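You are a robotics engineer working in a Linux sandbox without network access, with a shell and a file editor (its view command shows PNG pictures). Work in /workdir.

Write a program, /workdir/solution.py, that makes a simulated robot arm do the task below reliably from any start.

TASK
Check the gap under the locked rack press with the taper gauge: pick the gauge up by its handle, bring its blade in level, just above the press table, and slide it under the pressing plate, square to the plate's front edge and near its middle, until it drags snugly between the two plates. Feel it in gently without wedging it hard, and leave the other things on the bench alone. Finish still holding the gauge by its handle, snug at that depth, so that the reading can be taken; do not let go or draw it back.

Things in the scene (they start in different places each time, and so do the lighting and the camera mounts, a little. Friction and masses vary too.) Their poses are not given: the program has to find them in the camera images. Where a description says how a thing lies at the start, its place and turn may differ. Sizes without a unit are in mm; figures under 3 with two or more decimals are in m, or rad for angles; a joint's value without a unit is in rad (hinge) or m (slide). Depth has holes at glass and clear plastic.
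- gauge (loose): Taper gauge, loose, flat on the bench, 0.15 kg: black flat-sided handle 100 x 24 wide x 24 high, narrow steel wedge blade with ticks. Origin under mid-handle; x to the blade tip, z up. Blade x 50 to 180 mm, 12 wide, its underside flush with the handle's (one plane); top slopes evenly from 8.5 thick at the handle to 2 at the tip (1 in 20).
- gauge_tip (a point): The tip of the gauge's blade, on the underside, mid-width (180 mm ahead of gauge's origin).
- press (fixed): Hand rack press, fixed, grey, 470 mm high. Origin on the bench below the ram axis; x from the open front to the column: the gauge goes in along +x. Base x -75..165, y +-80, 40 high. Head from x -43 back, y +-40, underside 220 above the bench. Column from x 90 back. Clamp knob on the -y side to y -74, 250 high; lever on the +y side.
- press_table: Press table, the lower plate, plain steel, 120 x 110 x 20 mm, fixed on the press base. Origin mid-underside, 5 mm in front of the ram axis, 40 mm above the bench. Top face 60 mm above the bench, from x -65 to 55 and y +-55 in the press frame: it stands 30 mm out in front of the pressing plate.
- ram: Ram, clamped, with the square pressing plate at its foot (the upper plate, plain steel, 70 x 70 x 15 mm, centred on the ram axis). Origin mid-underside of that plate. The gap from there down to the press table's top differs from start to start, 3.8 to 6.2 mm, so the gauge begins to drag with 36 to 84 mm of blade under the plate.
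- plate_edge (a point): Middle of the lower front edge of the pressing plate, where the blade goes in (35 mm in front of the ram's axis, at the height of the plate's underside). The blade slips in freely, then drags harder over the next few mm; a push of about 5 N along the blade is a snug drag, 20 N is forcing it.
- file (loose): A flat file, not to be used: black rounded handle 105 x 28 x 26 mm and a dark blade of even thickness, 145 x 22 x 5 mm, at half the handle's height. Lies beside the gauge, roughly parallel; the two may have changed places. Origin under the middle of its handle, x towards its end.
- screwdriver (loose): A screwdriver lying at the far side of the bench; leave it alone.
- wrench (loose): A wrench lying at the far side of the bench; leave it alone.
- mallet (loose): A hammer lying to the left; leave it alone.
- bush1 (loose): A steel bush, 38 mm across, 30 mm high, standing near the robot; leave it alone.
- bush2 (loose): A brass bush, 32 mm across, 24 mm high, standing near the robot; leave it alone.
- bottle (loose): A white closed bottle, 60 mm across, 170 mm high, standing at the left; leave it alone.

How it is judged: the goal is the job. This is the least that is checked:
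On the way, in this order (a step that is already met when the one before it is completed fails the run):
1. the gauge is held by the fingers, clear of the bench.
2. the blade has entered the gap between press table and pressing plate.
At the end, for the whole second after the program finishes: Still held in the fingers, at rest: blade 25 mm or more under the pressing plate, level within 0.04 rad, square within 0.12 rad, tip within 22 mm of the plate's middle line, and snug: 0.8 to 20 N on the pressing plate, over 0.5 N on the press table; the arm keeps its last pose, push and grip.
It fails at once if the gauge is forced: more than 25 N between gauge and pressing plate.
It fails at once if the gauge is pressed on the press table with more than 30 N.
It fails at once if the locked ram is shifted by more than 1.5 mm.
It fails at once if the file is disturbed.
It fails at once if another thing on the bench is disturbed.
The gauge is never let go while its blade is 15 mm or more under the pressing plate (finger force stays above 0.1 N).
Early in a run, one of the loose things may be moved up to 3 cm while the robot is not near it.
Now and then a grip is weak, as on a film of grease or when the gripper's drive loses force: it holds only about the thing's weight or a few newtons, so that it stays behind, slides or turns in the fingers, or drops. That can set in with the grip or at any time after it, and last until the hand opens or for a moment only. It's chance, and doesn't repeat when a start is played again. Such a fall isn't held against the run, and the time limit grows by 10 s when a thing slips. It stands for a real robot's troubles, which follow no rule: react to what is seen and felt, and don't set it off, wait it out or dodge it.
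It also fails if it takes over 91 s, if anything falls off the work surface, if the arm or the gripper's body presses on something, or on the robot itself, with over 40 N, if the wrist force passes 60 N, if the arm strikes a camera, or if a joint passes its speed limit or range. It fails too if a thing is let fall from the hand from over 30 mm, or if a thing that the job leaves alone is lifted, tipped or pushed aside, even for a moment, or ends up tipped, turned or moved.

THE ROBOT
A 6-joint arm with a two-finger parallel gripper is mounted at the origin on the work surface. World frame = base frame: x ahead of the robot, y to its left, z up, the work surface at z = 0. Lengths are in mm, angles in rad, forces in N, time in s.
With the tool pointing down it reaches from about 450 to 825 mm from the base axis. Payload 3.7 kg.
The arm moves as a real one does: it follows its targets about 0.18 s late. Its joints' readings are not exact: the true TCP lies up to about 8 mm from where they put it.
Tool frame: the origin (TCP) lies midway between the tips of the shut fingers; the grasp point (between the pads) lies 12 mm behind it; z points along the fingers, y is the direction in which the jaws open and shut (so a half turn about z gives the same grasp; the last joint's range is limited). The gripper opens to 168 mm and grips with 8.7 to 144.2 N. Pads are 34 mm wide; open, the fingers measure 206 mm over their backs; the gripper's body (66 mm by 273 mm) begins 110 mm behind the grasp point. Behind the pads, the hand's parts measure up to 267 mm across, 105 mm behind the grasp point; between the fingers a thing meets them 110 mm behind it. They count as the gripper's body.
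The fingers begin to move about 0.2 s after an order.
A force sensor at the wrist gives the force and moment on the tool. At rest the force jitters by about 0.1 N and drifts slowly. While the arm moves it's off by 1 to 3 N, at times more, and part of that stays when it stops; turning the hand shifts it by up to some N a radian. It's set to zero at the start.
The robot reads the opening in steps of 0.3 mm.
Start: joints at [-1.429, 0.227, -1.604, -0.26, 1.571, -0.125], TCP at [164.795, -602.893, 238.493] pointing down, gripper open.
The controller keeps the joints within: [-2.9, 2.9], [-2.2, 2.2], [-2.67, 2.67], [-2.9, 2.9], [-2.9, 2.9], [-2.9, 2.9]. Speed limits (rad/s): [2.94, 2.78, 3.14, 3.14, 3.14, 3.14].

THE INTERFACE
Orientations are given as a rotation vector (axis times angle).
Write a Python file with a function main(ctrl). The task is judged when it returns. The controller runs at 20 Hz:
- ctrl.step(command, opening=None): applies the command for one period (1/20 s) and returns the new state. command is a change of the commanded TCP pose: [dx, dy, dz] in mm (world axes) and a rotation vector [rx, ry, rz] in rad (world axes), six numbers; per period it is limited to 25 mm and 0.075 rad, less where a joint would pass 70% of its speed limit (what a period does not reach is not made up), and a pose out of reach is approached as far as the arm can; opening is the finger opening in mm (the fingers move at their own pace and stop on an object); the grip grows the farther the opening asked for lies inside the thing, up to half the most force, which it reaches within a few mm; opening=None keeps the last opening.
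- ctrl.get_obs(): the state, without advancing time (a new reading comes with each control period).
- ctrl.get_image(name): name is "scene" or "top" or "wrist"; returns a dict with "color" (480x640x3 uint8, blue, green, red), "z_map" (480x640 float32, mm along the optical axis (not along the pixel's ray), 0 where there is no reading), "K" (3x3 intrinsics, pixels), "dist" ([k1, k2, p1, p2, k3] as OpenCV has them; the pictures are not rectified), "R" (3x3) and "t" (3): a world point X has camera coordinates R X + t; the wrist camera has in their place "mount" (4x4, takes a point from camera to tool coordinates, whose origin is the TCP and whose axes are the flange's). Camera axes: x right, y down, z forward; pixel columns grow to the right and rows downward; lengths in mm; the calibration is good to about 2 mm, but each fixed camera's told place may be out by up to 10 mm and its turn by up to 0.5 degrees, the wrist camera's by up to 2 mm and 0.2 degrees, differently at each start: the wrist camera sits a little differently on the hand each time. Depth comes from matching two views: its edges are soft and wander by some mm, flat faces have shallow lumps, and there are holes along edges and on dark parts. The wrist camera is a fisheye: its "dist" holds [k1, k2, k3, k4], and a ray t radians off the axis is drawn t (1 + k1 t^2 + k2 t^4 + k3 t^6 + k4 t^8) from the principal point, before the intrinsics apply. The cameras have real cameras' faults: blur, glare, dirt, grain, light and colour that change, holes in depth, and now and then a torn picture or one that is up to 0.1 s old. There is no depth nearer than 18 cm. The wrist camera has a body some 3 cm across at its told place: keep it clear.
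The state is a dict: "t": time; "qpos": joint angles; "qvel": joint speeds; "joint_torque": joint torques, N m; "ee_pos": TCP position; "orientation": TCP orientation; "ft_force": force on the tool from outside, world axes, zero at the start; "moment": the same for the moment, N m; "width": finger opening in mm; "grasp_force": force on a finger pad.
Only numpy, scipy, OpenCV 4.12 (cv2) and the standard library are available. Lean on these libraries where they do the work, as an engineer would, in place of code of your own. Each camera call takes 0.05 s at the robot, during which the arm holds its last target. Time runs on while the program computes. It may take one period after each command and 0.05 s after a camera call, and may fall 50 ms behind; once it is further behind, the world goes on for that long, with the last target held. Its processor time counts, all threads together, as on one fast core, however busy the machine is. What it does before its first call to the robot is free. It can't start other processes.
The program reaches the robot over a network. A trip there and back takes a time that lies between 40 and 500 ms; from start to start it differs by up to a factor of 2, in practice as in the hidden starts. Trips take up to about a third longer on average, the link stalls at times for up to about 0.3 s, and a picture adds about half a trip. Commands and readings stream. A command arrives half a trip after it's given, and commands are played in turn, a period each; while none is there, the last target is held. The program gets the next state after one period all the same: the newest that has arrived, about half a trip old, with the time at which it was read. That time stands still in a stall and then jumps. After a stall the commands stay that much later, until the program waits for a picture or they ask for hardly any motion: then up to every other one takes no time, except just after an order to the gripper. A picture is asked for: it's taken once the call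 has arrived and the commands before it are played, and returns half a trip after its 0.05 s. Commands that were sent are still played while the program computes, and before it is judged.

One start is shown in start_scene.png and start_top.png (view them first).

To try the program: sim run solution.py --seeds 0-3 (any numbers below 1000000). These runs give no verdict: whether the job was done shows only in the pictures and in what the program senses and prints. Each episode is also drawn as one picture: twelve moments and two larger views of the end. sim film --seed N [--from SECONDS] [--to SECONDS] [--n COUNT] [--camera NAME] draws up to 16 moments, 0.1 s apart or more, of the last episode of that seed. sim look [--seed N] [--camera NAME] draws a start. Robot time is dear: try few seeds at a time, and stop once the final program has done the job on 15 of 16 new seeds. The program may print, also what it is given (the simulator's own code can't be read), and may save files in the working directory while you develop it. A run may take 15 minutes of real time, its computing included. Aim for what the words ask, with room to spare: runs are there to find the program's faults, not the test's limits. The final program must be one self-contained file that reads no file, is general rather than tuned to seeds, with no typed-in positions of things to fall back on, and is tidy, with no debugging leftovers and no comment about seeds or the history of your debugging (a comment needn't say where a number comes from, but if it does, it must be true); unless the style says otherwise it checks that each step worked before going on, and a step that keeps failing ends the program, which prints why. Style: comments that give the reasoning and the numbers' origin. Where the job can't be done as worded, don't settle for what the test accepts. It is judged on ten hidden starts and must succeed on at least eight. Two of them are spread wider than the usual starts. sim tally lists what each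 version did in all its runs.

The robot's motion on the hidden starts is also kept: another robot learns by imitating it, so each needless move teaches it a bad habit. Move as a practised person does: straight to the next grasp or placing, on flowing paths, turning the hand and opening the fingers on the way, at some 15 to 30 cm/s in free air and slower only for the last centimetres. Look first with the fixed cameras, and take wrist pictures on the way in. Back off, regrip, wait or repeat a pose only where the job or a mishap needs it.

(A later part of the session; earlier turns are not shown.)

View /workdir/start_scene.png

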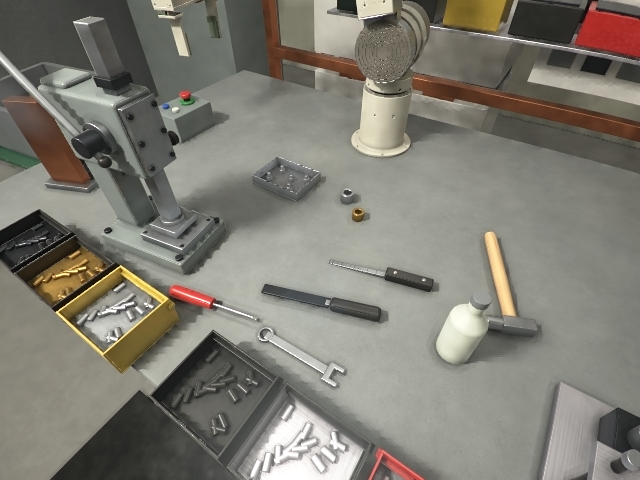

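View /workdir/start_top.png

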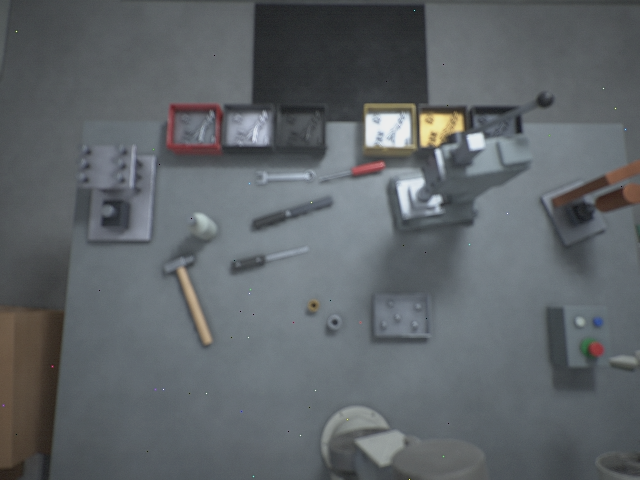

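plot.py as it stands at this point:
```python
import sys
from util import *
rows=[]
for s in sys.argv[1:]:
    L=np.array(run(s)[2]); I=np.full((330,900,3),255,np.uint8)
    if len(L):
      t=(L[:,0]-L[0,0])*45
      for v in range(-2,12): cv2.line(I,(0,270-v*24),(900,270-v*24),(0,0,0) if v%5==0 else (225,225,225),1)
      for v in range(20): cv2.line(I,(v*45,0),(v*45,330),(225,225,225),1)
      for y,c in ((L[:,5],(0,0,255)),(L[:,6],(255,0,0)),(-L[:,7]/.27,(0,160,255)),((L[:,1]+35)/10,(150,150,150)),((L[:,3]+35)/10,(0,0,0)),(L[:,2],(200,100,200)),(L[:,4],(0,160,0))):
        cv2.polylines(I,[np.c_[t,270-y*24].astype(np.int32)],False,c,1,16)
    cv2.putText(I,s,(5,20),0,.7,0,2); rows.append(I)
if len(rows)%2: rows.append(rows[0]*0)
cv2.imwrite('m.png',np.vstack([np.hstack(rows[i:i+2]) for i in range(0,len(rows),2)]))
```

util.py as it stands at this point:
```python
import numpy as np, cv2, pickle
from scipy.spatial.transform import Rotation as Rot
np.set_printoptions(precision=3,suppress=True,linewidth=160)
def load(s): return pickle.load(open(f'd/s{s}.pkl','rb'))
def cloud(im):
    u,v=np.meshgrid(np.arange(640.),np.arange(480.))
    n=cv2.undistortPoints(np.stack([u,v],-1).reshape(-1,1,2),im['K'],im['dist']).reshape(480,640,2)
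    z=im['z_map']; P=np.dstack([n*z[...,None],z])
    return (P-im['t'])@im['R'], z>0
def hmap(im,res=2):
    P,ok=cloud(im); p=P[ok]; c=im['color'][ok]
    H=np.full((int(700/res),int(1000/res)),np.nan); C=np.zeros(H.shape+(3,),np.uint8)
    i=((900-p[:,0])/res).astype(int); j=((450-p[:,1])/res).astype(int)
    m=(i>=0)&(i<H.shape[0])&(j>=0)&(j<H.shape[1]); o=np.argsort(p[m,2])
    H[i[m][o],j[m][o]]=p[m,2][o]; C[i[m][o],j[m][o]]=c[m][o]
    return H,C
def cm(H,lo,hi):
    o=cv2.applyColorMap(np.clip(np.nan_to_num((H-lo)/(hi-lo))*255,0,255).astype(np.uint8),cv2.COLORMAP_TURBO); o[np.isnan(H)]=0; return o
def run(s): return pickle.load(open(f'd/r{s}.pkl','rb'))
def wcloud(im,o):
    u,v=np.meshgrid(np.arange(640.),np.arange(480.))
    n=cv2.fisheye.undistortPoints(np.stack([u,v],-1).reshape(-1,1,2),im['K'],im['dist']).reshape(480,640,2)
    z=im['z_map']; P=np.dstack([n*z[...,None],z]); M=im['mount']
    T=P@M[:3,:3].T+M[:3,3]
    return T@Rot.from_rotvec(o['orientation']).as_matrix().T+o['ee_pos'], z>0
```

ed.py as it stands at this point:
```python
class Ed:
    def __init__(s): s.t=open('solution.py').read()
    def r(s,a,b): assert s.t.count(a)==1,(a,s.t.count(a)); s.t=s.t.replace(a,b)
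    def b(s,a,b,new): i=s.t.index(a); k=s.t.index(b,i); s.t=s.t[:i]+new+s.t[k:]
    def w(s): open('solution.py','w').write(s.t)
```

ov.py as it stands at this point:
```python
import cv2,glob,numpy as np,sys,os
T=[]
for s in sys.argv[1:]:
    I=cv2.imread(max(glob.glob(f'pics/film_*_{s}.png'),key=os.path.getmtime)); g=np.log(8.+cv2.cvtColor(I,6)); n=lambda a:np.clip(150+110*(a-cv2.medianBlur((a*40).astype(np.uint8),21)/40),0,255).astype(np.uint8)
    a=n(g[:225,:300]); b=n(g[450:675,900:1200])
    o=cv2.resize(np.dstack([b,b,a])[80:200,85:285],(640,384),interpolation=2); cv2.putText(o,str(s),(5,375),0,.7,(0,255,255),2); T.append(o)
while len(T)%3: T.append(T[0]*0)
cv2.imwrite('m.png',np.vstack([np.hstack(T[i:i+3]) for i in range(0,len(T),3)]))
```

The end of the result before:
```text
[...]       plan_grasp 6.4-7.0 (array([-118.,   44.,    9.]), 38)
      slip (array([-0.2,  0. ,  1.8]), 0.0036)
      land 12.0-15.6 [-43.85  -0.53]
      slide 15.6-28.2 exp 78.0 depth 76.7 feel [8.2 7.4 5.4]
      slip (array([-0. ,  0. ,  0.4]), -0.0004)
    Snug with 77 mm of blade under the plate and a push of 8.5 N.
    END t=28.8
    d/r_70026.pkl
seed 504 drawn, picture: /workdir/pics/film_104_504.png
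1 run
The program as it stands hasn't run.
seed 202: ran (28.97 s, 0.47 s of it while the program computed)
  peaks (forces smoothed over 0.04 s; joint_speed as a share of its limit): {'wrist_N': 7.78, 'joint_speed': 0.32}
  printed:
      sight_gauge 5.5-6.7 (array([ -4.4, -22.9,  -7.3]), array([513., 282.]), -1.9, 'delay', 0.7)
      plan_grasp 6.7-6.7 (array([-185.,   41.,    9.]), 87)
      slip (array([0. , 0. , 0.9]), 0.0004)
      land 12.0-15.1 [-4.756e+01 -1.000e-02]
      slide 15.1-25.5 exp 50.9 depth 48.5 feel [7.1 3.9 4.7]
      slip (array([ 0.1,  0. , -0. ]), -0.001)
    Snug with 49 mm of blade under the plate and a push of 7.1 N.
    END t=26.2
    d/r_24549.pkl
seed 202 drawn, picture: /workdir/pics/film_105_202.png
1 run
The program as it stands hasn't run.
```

```bash
cd /workdir && sim tally | tail -3; python3 plot.py 504; python3 - <<'E'
from util import *
st,ims,L=run(504);L=np.array(L)
print(L[::8])
E
```

View /workdir/pics/film_104_504.png

```text
version 25, trial.py: 1 runs, on seeds 504; peak wrist force 7 N, highest fall 0 mm, largest shift of a thing to be left alone 4 mm
version 26, trial.py: 2 runs, on seeds 202,504; peak wrist force 10 N, highest fall 0 mm, largest shift of a thing to be left alone 0 mm
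The program as it stands hasn't run.
[[ 13.042 -56.699   1.158 -67.186  13.736   1.016  -0.449   0.016]
 [ 13.442 -54.299   0.158 -56.788   3.055   0.248   0.273   0.005]
 [ 13.842 -51.899  -0.842 -54.574   1.854   0.673   0.466   0.001]
 [ 14.242 -49.499  -1.221 -52.106   0.739  -0.183  -0.286  -0.006]
 [ 14.633 -47.099  -1.512 -49.766   0.154  -0.042  -0.201   0.   ]
 [ 15.017 -44.699  -1.803 -47.478  -0.152  -0.144  -0.287  -0.006]
 [ 15.433 -43.999  -2.094 -45.015  -0.392   0.239   0.545   0.034]
 [ 15.783 -43.098  -2.241 -43.595  -0.643   0.781   1.495   0.077]
 [ 16.167 -40.698  -2.228 -43.567  -0.896   1.546   2.543   0.111]
 [ 16.567 -38.298  -2.196 -41.445  -1.116   1.879   3.359   0.139]
 [ 16.975 -35.898  -2.146 -39.05   -1.336   2.781   4.166   0.17 ]
 [ 17.383 -33.498  -2.093 -36.484  -1.018   1.583   3.148   0.12 ]
 [ 17.783 -30.936  -2.051 -34.095  -0.897   1.622   3.111   0.107]
 [ 18.183 -25.913  -2.    -31.696  -0.826   1.388   2.74    0.092]
 [ 18.575 -19.514  -1.949 -28.158  -0.771   1.423   2.434   0.072]
 [ 18.992 -13.114  -1.905 -21.795  -0.706   1.556   2.467   0.057]
 [ 19.35   -6.714  -1.855 -16.102  -0.661   1.068   2.789   0.051]
 [ 19.742  -1.814  -1.809  -9.841  -0.612   1.194   2.575   0.029]
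 [ 20.192   2.486  -1.77   -2.798  -0.557   1.496   2.631   0.022]
 [ 20.592   8.886  -1.722   0.901  -0.524   1.434   2.572  -0.022]
 [ 20.992  15.286  -1.673   7.296  -0.46    1.402   2.584  -0.03 ]
 [ 21.383  21.685  -1.623  13.519  -0.403   1.563   2.459  -0.049]
 [ 21.792  26.978  -1.58   20.06   -0.319   1.201   2.735  -0.059]
 [ 22.175  29.531  -1.553  25.875  -0.182   0.674   1.466  -0.044]
 [ 22.592  30.905  -1.557  29.377  -0.059   0.248   0.555  -0.039]
 [ 22.983  32.214  -1.574  31.036  -0.145   0.912   1.641  -0.057]
 [ 23.383  33.523  -1.566  32.315  -0.202   1.438   2.211  -0.093]
 [ 23.792  34.832  -1.546  33.67   -0.217   1.756   2.646  -0.104]
 [ 24.183  36.141  -1.519  35.051  -0.21    1.406   2.618  -0.104]
 [ 24.592  37.45   -1.493  36.388  -0.191   1.58    2.649  -0.103]
 [ 24.967  38.759  -1.463  37.607  -0.191   1.623   2.618  -0.114]
 [ 25.367  40.068  -1.43   38.761  -0.256   2.144   3.426  -0.199]
 [ 25.775  41.155  -1.391  39.951  -0.277   3.068   3.411  -0.493]
 [ 26.192  41.363  -1.342  40.989  -0.374   5.406   5.107  -1.001]
 [ 26.575  41.515  -1.27   41.208  -0.46    6.335   5.349  -1.136]
 [ 26.992  41.934  -1.19   41.211  -0.487   6.792   5.613  -1.204]
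 [ 27.375  42.261  -1.104  41.457  -0.553   7.091   6.232  -1.303]
 [ 27.75   42.417  -0.999  41.533  -0.668   8.053   7.281  -1.49 ]
 [ 28.158  42.417  -0.878  41.64   -0.696   8.419   7.449  -1.48 ]]
```

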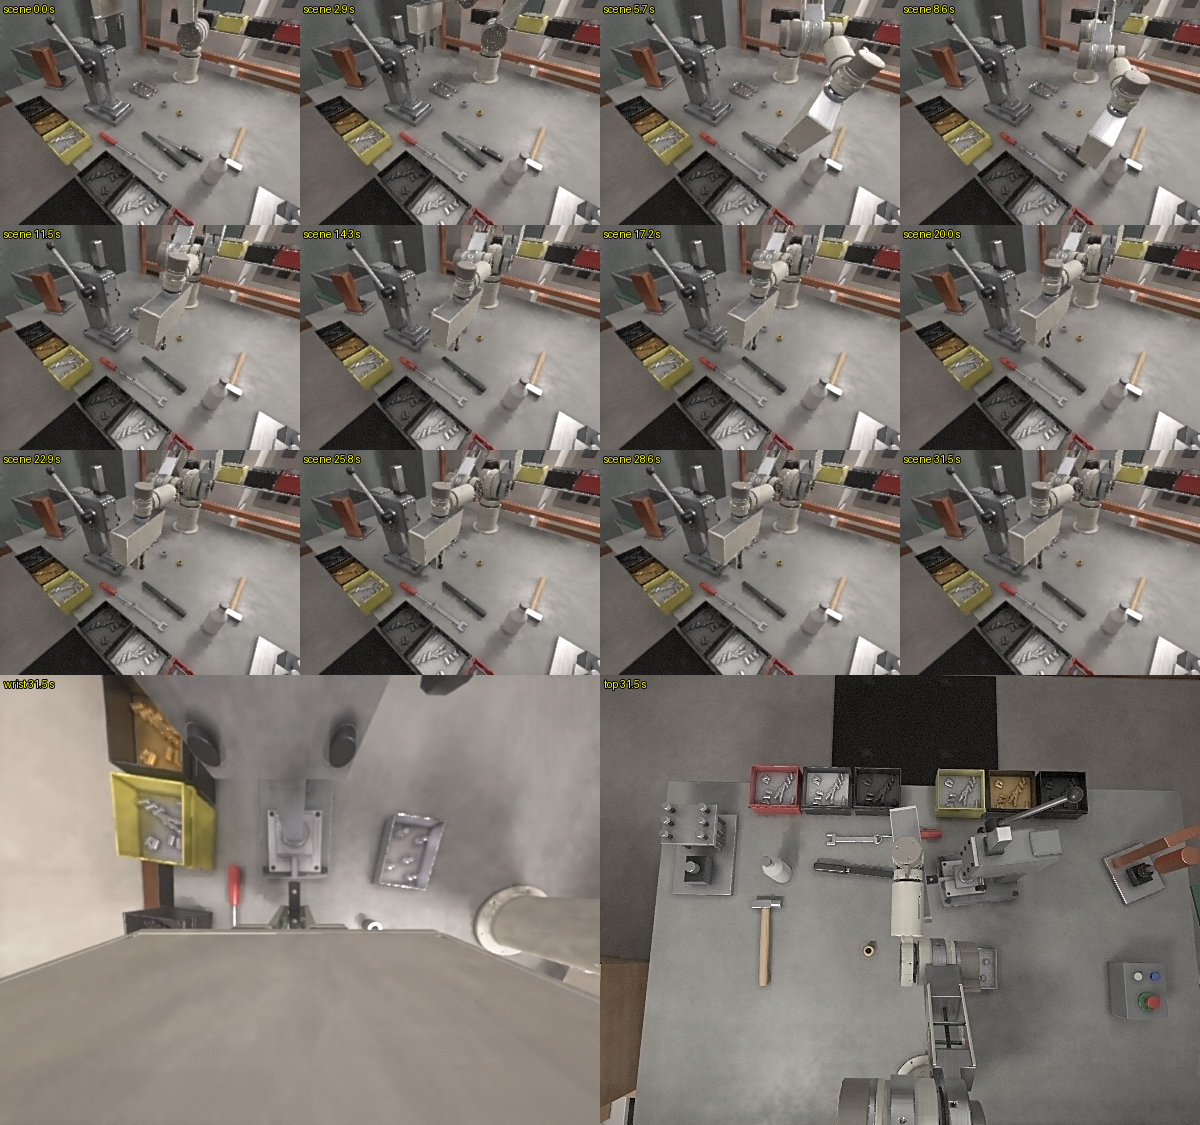

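```bash
cd /workdir && python3 -m pyflakes solution.py 2>&1 | head; grep -n -i "seed\|debug\|open(\|pickle" solution.py; awk 'length>105' solution.py; sed -n '/^def choose_grasp/,/^def carry_path/p' solution.py; sed -n '/def plan_grasp/,/def holding/p' solution.py; md5sum solution.py
```

```text
def choose_grasp(gauge, bottle=None, margin=0.0, back=0.0):
    """The hand's pose in the gauge's frame: the first that keeps `margin` from the bottle.

    The pads go on the front of the handle, near the centre of mass, or `back` behind
    it.  An upright hand would there run its camera into the press's head at full depth;
    leaning back by 0.33 keeps it over 20 mm off.  Leans below LEAST_LEAN serve to fetch
    the gauge from beside the bottle.  Where the last joint is at its end, the hand is
    left slightly twisted, and the closing jaws turn the gauge to suit.
    """
    options = []
    for along, lean in ((GRIP_X, LEAN), (35, LEAST_LEAN), (35, 0.1), (35, -0.1), (35, -0.3)):
        grasps = (hand_pose((along - back, 0, GRIP_HEIGHT), twist, lean)
                  for twist in (0, 0.07, -0.07, 0.14, -0.14, 0.21, -0.21))
        grasp = next((g for g in grasps if within_range(gauge @ g)), None)
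        if grasp is not None:
            options.append((min(clearance(gauge @ grasp, bottle_points(bottle)), margin), grasp))
    if not options:
        raise Failure("the gauge lies beyond the range of the joints")
    room, grasp = max(options, key=lambda option: option[0])
    if room < margin / 3:
        raise Failure("the bottle leaves the hand no room at the gauge")
    return grasp


def side_room(view, gauge, along, unseen):
    """The narrower of the two gaps beside the handle, for pads at x = `along`.

    A finger may hide a neighbour from the camera, so only bench that is seen counts as
    bare, and things up to 2 cm ahead of the pads count as beside them.  Where little is
    seen, the gap is taken to be `unseen`.
    """
    q = into(gauge @ pose((along, 0, 0)), out_of(view.to_arm, view.points))
    bare = q[within(q, -17, 8, 80) & (abs(q[:, 2]) < 4), 1]
    right, left = np.percentile(bare, [1, 99]) if len(bare) else (0, 0)
    room = max(min(-right, left) - HANDLE_SIZE / 2, unseen)
    beside = within(q, -27, 38, 60) & (abs(q[:, 1]) > 20) & (q[:, 2] > 4) & (q[:, 2] < 45)
    if beside.sum() >= 20:
        room = min(room, np.percentile(abs(q[beside, 1]), 5) - HANDLE_SIZE / 2)
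    return room


def grip_place(view, gauge):
    """How far behind the usual place the pads must go (mostly 0), and the gap there.

    A neighbour that lies close is seldom parallel, so the gap may widen to the rear.
    The usual place is given the benefit of the doubt; any other must be seen to be free.
    """
    enough = FINGER + 8   # 4 mm of play at each side of the finger
    rooms = {}
    for back in range(0, 51, 10):   # at 50 the pads are still 10 short of the rear end
        rooms[back] = side_room(view, gauge, GRIP_X - back, unseen=0 if back else enough + 2)
        if rooms[back] > enough:
            break
    back = max(rooms, key=rooms.get)
    if rooms[back] < FINGER:
        raise Failure("a finger does not fit between the gauge and the thing beside it")
    return back, rooms[back]


def pick_opening(room):
    """The usual opening, or one that sets a finger midway in a gap of `room`.

    The hand is placed to about 2 mm, so 4 mm from the handle is the least.
    """
    return float(np.clip(HANDLE_SIZE + room - FINGER, HANDLE_SIZE + 8, PICK_OPENING))


def sidestep(view, gauge, along):
    """How far along its y the gauge must slide before it can be lifted; usually 0.

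    The file's blade stands 10 mm off the bench, so the gauge's can lie under it.
    13 mm from the middle leaves 7 beside the blade.
    """
    q = into(gauge, out_of(view.to_arm, view.points))
    q = q[(q[:, 2] > 11) & (q[:, 2] < 45)]
    y = q[within(q, HANDLE_END + 10, TIP_X + 3, 30), 1]
    if np.sum(abs(y) < 11) < 8:
        return 0.0
    away = -np.sign(y.mean())
    needed = 13 + np.percentile(away * y, 99.5)
    # The shut fingers reach 31 from the middle and must stop short of the next thing.
    beyond = away * q[within(q, along - 27, along + 23, 80), 1]
    return away * min(needed, beyond[beyond > 34].min(initial=np.inf) - 34)


def carry_path(start, end):
    def plan_grasp(self, back):
        # Farther off, the bottle is clear even with the cameras' error and a move of 3 cm.
        if self.bottle_room(self.gauge) > 55 + back:
            return choose_grasp(self.gauge, back=back)
        view = self.arm.look("scene")
        # Search only round its old place, and leave out the hand that hovers beside it.
        P = view.points
        among = (np.linalg.norm(P[:, :2] - self.bottle, axis=1) < 65) & (P[:, 2] < BOTTLE_HEIGHT + 8)
        among[among] = box_distance(into(self.arm.tool, P[among]), HAND) > 10
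        bottle = find_bottle(view, among)
        if bottle is None:
            return choose_grasp(self.gauge, self.bottle, margin=25, back=back)
        # With the hand in the same picture, the camera's and the arm's errors cancel.
        self.bottle = bottle + camera_offset(view, self.arm.tool)
        return choose_grasp(self.gauge, self.bottle, margin=10, back=back)

    def too_upright(self):
        """Whether this grip would bring the camera nearer the press's head than LEAST_LEAN does."""
        camera = HAND[2].reshape(3, 2).mean(1)
        limit = hand_pose((GRIP_X, 0, GRIP_HEIGHT), 0, LEAST_LEAN)
        return out_of(self.grasp, camera)[0] > out_of(limit, camera)[0] + 10

    def pick(self):
        """Take the gauge in a grip that suits the press, first moving it off the bottle if need be."""
        self.grip()
        if not self.too_upright():
            return
        print("The bottle is in the way: moving the gauge to a free place to grip it afresh.")
        place = self.free_place(self.press @ pose((WAIT_X - TIP_X, 0, 0)))
        path = carry_path(self.arm.target, raised(place @ self.grasp, 70))
        self.arm.follow(path, 220, watch=self.check_grip)
        self.let_go()
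        self.grip()
        if self.too_upright():
            raise Failure("there is no free place for the gauge away from the bottle")

    def grip(self):
        arm = self.arm
        self.sight_gauge()
        back, room = grip_place(self.bench_view, self.gauge)
        grasp = self.plan_grasp(back)
        # At this pace the fingers have narrowed before they are down among the tools.
        arm.follow(carry_path(arm.target, self.gauge @ grasp), 140, brake=130,
                   opening=pick_opening(room))
        for _ in range(40):
            arm.step(arm.target, GRIP_OPENING)
            if self.gripped():
                break
        # The flat pads have squared and centred the handle; its pitch is the bench's.
        held = np.linalg.inv(self.gauge) @ arm.tool
        x, y = held[:2, 3]
        self.gauge = self.gauge @ on_bench(x, y, heading(held)) @ pose((-x, 0, 0))
        self.grasp = np.linalg.inv(self.gauge) @ arm.tool
        self.last_held = arm.tool
        self.check_grip()
        aside = sidestep(self.bench_view, self.gauge, self.grasp[0, 3])
        if aside:
            # 1.5 mm up frees it from the bench and keeps it below the file's blade.
            step = pose(aside * self.gauge[:3, 1])
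            arm.move(raised(step @ arm.target, 1.5), 50, brake=100)
            self.gauge = step @ self.gauge

    def holding(self):
474108d63989a049eb1bffd70004ab08  solution.py
```

```bash
cd /workdir && python3 - <<'E'
from ed import Ed
e=Ed()
e.r("# thickness near the tip, measured in depth","# thickness: stated as 206 over the backs at an opening of 168")
e.r("the pads are still 10 short of the rear end","the pads are some 10 short of the rear end")
e.r("> out_of(limit, camera)[0] + 10\n","> out_of(limit, camera)[0] + 10   # leeway for a grip's error\n")
e.r("""or `back` behind
    it.  An upright hand would there run its camera into the press's head at full depth;
    leaning back by 0.33 keeps it over 20 mm off.  Leans below LEAST_LEAN serve to fetch
    the gauge from beside the bottle.  Where the last joint is at its end, the hand is
    left slightly twisted, and the closing jaws turn the gauge to suit.
""","""or `back` behind
    it.  At the front, an upright hand would run its camera into the press's head at full
    depth; leaning back by 0.33 keeps it over 20 mm off.  Leans below LEAST_LEAN serve to
    fetch the gauge from beside the bottle.  Where the last joint is at its end, the hand
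    is left slightly twisted, and the closing jaws turn the gauge to suit.
""")
e.w()
E
md5sum solution.py; sim run solution.py --seeds 600-607; sim tally | tail -1
```

```text
6387ecc998ff144de595d6ac78e56a7e  solution.py
seed 600: ran (26.58 s, 0.42 s of it while the program computed)
  peaks (forces smoothed over 0.04 s; joint_speed as a share of its limit): {'wrist_N': 7.97, 'joint_speed': 0.38}
  printed:
    Snug with 70 mm of blade under the plate and a push of 6.8 N.
seed 601: ran (34.2 s, 0.4 s of it while the program computed)
  peaks (forces smoothed over 0.04 s; joint_speed as a share of its limit): {'wrist_N': 8.74, 'joint_speed': 0.32}
  printed:
    Mishap: poor grip: 23.9 mm, 18.0 N
    Snug with 79 mm of blade under the plate and a push of 7.5 N.
seed 602: ran (24.87 s, 0.4 s of it while the program computed)
  peaks (forces smoothed over 0.04 s; joint_speed as a share of its limit): {'wrist_N': 8.13, 'joint_speed': 0.34}
  printed:
    Snug with 35 mm of blade under the plate and a push of 5.5 N.
seed 603: ran (25.28 s, 0.59 s of it while the program computed)
  peaks (forces smoothed over 0.04 s; joint_speed as a share of its limit): {'wrist_N': 7.15, 'joint_speed': 0.35}
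  printed:
    Snug with 34 mm of blade under the plate and a push of 5.5 N.
seed 604: ran (27.81 s, 0.35 s of it while the program computed)
  peaks (forces smoothed over 0.04 s; joint_speed as a share of its limit): {'wrist_N': 7.78, 'joint_speed': 0.33}
  printed:
    Snug with 77 mm of blade under the plate and a push of 5.9 N.
seed 605: ran (25.7 s, 0.42 s of it while the program computed)
  peaks (forces smoothed over 0.04 s; joint_speed as a share of its limit): {'wrist_N': 8.98, 'joint_speed': 0.31}
  printed:
    Snug with 50 mm of blade under the plate and a push of 6.6 N.
seed 606: ran (31.52 s, 0.46 s of it while the program computed)
  peaks (forces smoothed over 0.04 s; joint_speed as a share of its limit): {'wrist_N': 6.46, 'joint_speed': 0.32}
  printed:
    Mishap: poor grip: 23.9 mm, 22.8 N
    Snug with 41 mm of blade under the plate and a push of 5.2 N.
seed 607: ran (25.57 s, 0.39 s of it while the program computed)
  peaks (forces smoothed over 0.04 s; joint_speed as a share of its limit): {'wrist_N': 7.2, 'joint_speed': 0.33}
  printed:
    Snug with 48 mm of blade under the plate and a push of 5.3 N.
seed 600 drawn, picture: /workdir/pics/film_113_600.png
seed 601 drawn, picture: /workdir/pics/film_113_601.png
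seed 602 drawn, picture: /workdir/pics/film_113_602.png
seed 603 drawn, picture: /workdir/pics/film_113_603.png
seed 604 drawn, picture: /workdir/pics/film_113_604.png
seed 605 drawn, picture: /workdir/pics/film_113_605.png
seed 606 drawn, picture: /workdir/pics/film_113_606.png
seed 607 drawn, picture: /workdir/pics/film_113_607.png
8 run
version 27, solution.py as it stands: 8 runs, on seeds 600-607; peak wrist force 9 N, highest fall 1 mm, largest shift of a thing to be left alone 0 mm
```

```bash
cd /workdir && sim run solution.py --seeds 608-615; sim tally | tail -1; python3 - <<'E'
import cv2,glob,numpy as np
t=[]
for s in range(600,616):
    f=sorted(glob.glob(f'pics/film_*_{s}.png'))[-1]; im=cv2.imread(f)[675:,:600]
    c=cv2.resize(im[110:270,200:370],None,fx=2,fy=2,interpolation=cv2.INTER_CUBIC); cv2.putText(c,str(s),(4,20),0,.7,(0,255,255),2); t.append(c)
cv2.imwrite('m.png',np.vstack([np.hstack(t[i:i+4]) for i in range(0,16,4)]))
E
```

View /workdir/m.png

```text
seed 608: ran (30.91 s, 0.4 s of it while the program computed)
  peaks (forces smoothed over 0.04 s; joint_speed as a share of its limit): {'wrist_N': 10.76, 'joint_speed': 0.3}
  printed:
    Snug with 82 mm of blade under the plate and a push of 5.0 N.
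seed 609: ran (26.63 s, 0.42 s of it while the program computed)
  peaks (forces smoothed over 0.04 s; joint_speed as a share of its limit): {'wrist_N': 8.59, 'joint_speed': 0.29}
  printed:
    Snug with 74 mm of blade under the plate and a push of 7.7 N.
seed 610: ran (23.0 s, 0.47 s of it while the program computed)
  peaks (forces smoothed over 0.04 s; joint_speed as a share of its limit): {'wrist_N': 8.25, 'joint_speed': 0.33}
  printed:
    Snug with 42 mm of blade under the plate and a push of 5.6 N.
seed 611: ran (26.8 s, 0.49 s of it while the program computed)
  peaks (forces smoothed over 0.04 s; joint_speed as a share of its limit): {'wrist_N': 8.0, 'joint_speed': 0.31}
  printed:
    Snug with 57 mm of blade under the plate and a push of 5.3 N.
seed 612: ran (26.27 s, 0.39 s of it while the program computed)
  peaks (forces smoothed over 0.04 s; joint_speed as a share of its limit): {'wrist_N': 8.1, 'joint_speed': 0.3}
  printed:
    Snug with 59 mm of blade under the plate and a push of 5.1 N.
seed 613: ran (27.18 s, 0.4 s of it while the program computed)
  peaks (forces smoothed over 0.04 s; joint_speed as a share of its limit): {'wrist_N': 8.18, 'joint_speed': 0.28}
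  printed:
    Snug with 67 mm of blade under the plate and a push of 5.8 N.
seed 614: ran (26.14 s, 0.46 s of it while the program computed)
  peaks (forces smoothed over 0.04 s; joint_speed as a share of its limit): {'wrist_N': 8.37, 'joint_speed': 0.31}
  printed:
    Snug with 48 mm of blade under the plate and a push of 7.0 N.
seed 615: ran (26.82 s, 0.38 s of it while the program computed)
  peaks (forces smoothed over 0.04 s; joint_speed as a share of its limit): {'wrist_N': 7.66, 'joint_speed': 0.34}
  printed:
    Snug with 54 mm of blade under the plate and a push of 5.0 N.
seed 608 drawn, picture: /workdir/pics/film_121_608.png
seed 609 drawn, picture: /workdir/pics/film_121_609.png
seed 610 drawn, picture: /workdir/pics/film_121_610.png
seed 611 drawn, picture: /workdir/pics/film_121_611.png
seed 612 drawn, picture: /workdir/pics/film_121_612.png
seed 613 drawn, picture: /workdir/pics/film_121_613.png
seed 614 drawn, picture: /workdir/pics/film_121_614.png
seed 615 drawn, picture: /workdir/pics/film_121_615.png
8 run
version 27, solution.py as it stands: 16 runs, on seeds 600-615; peak wrist force 11 N, highest fall 1 mm, largest shift of a thing to be left alone 0 mm
```

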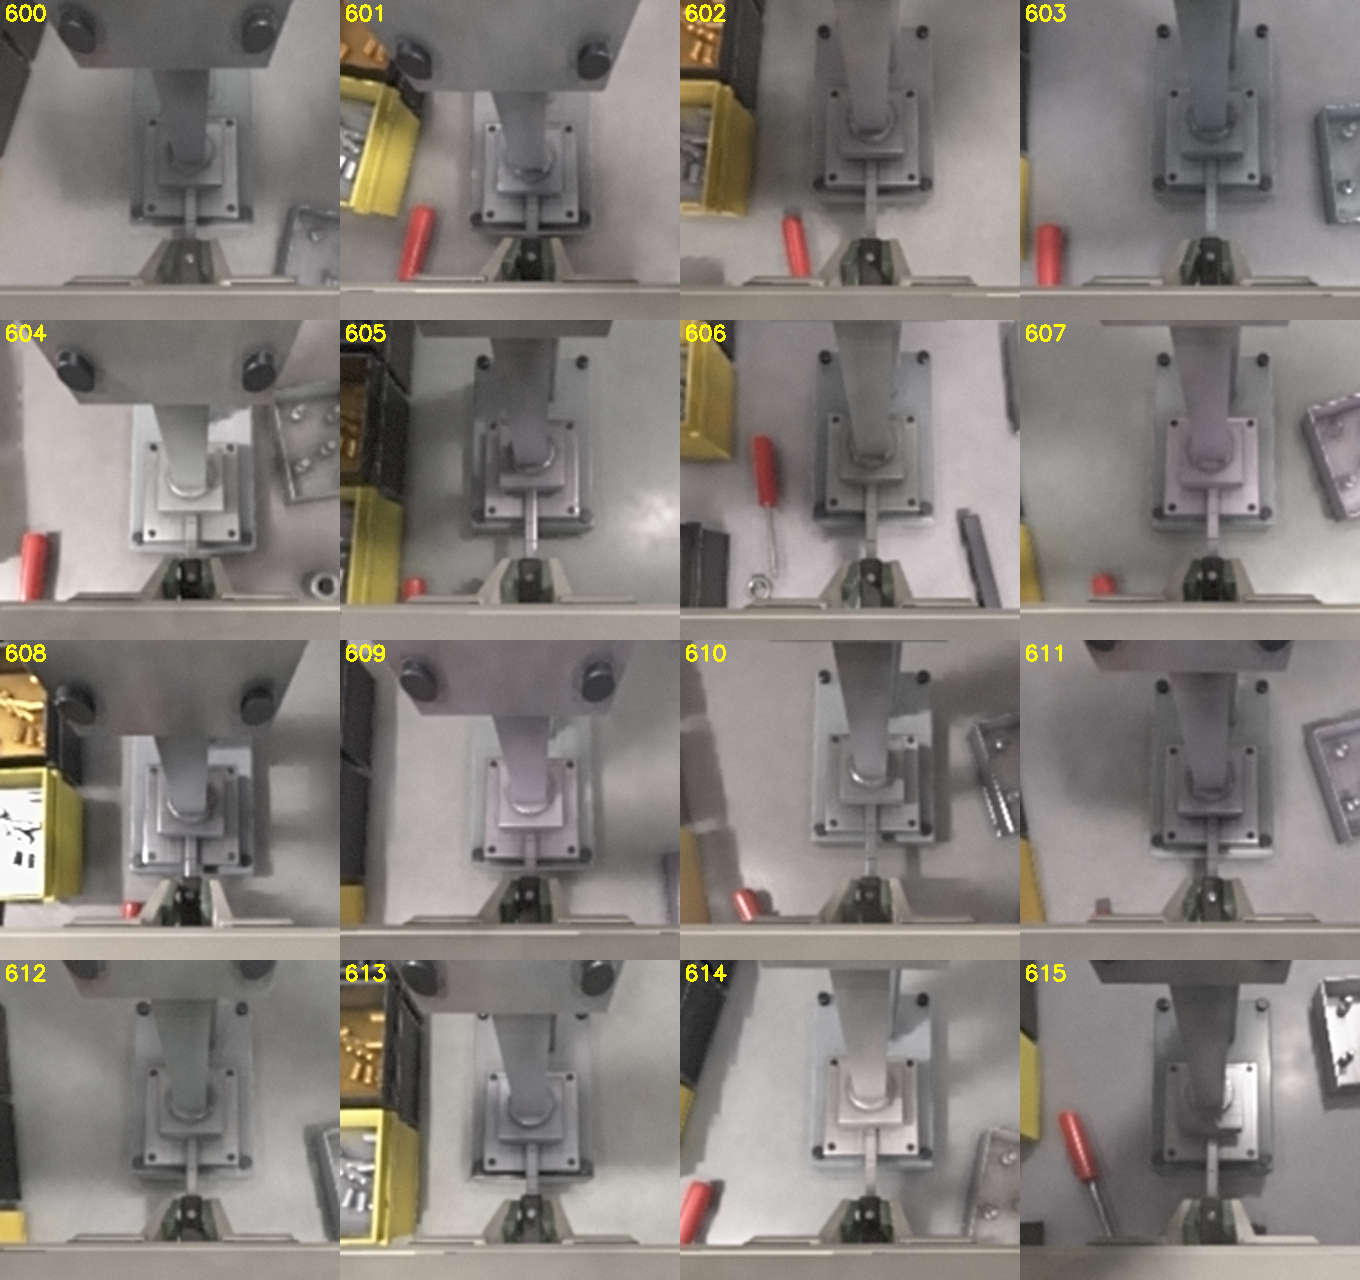

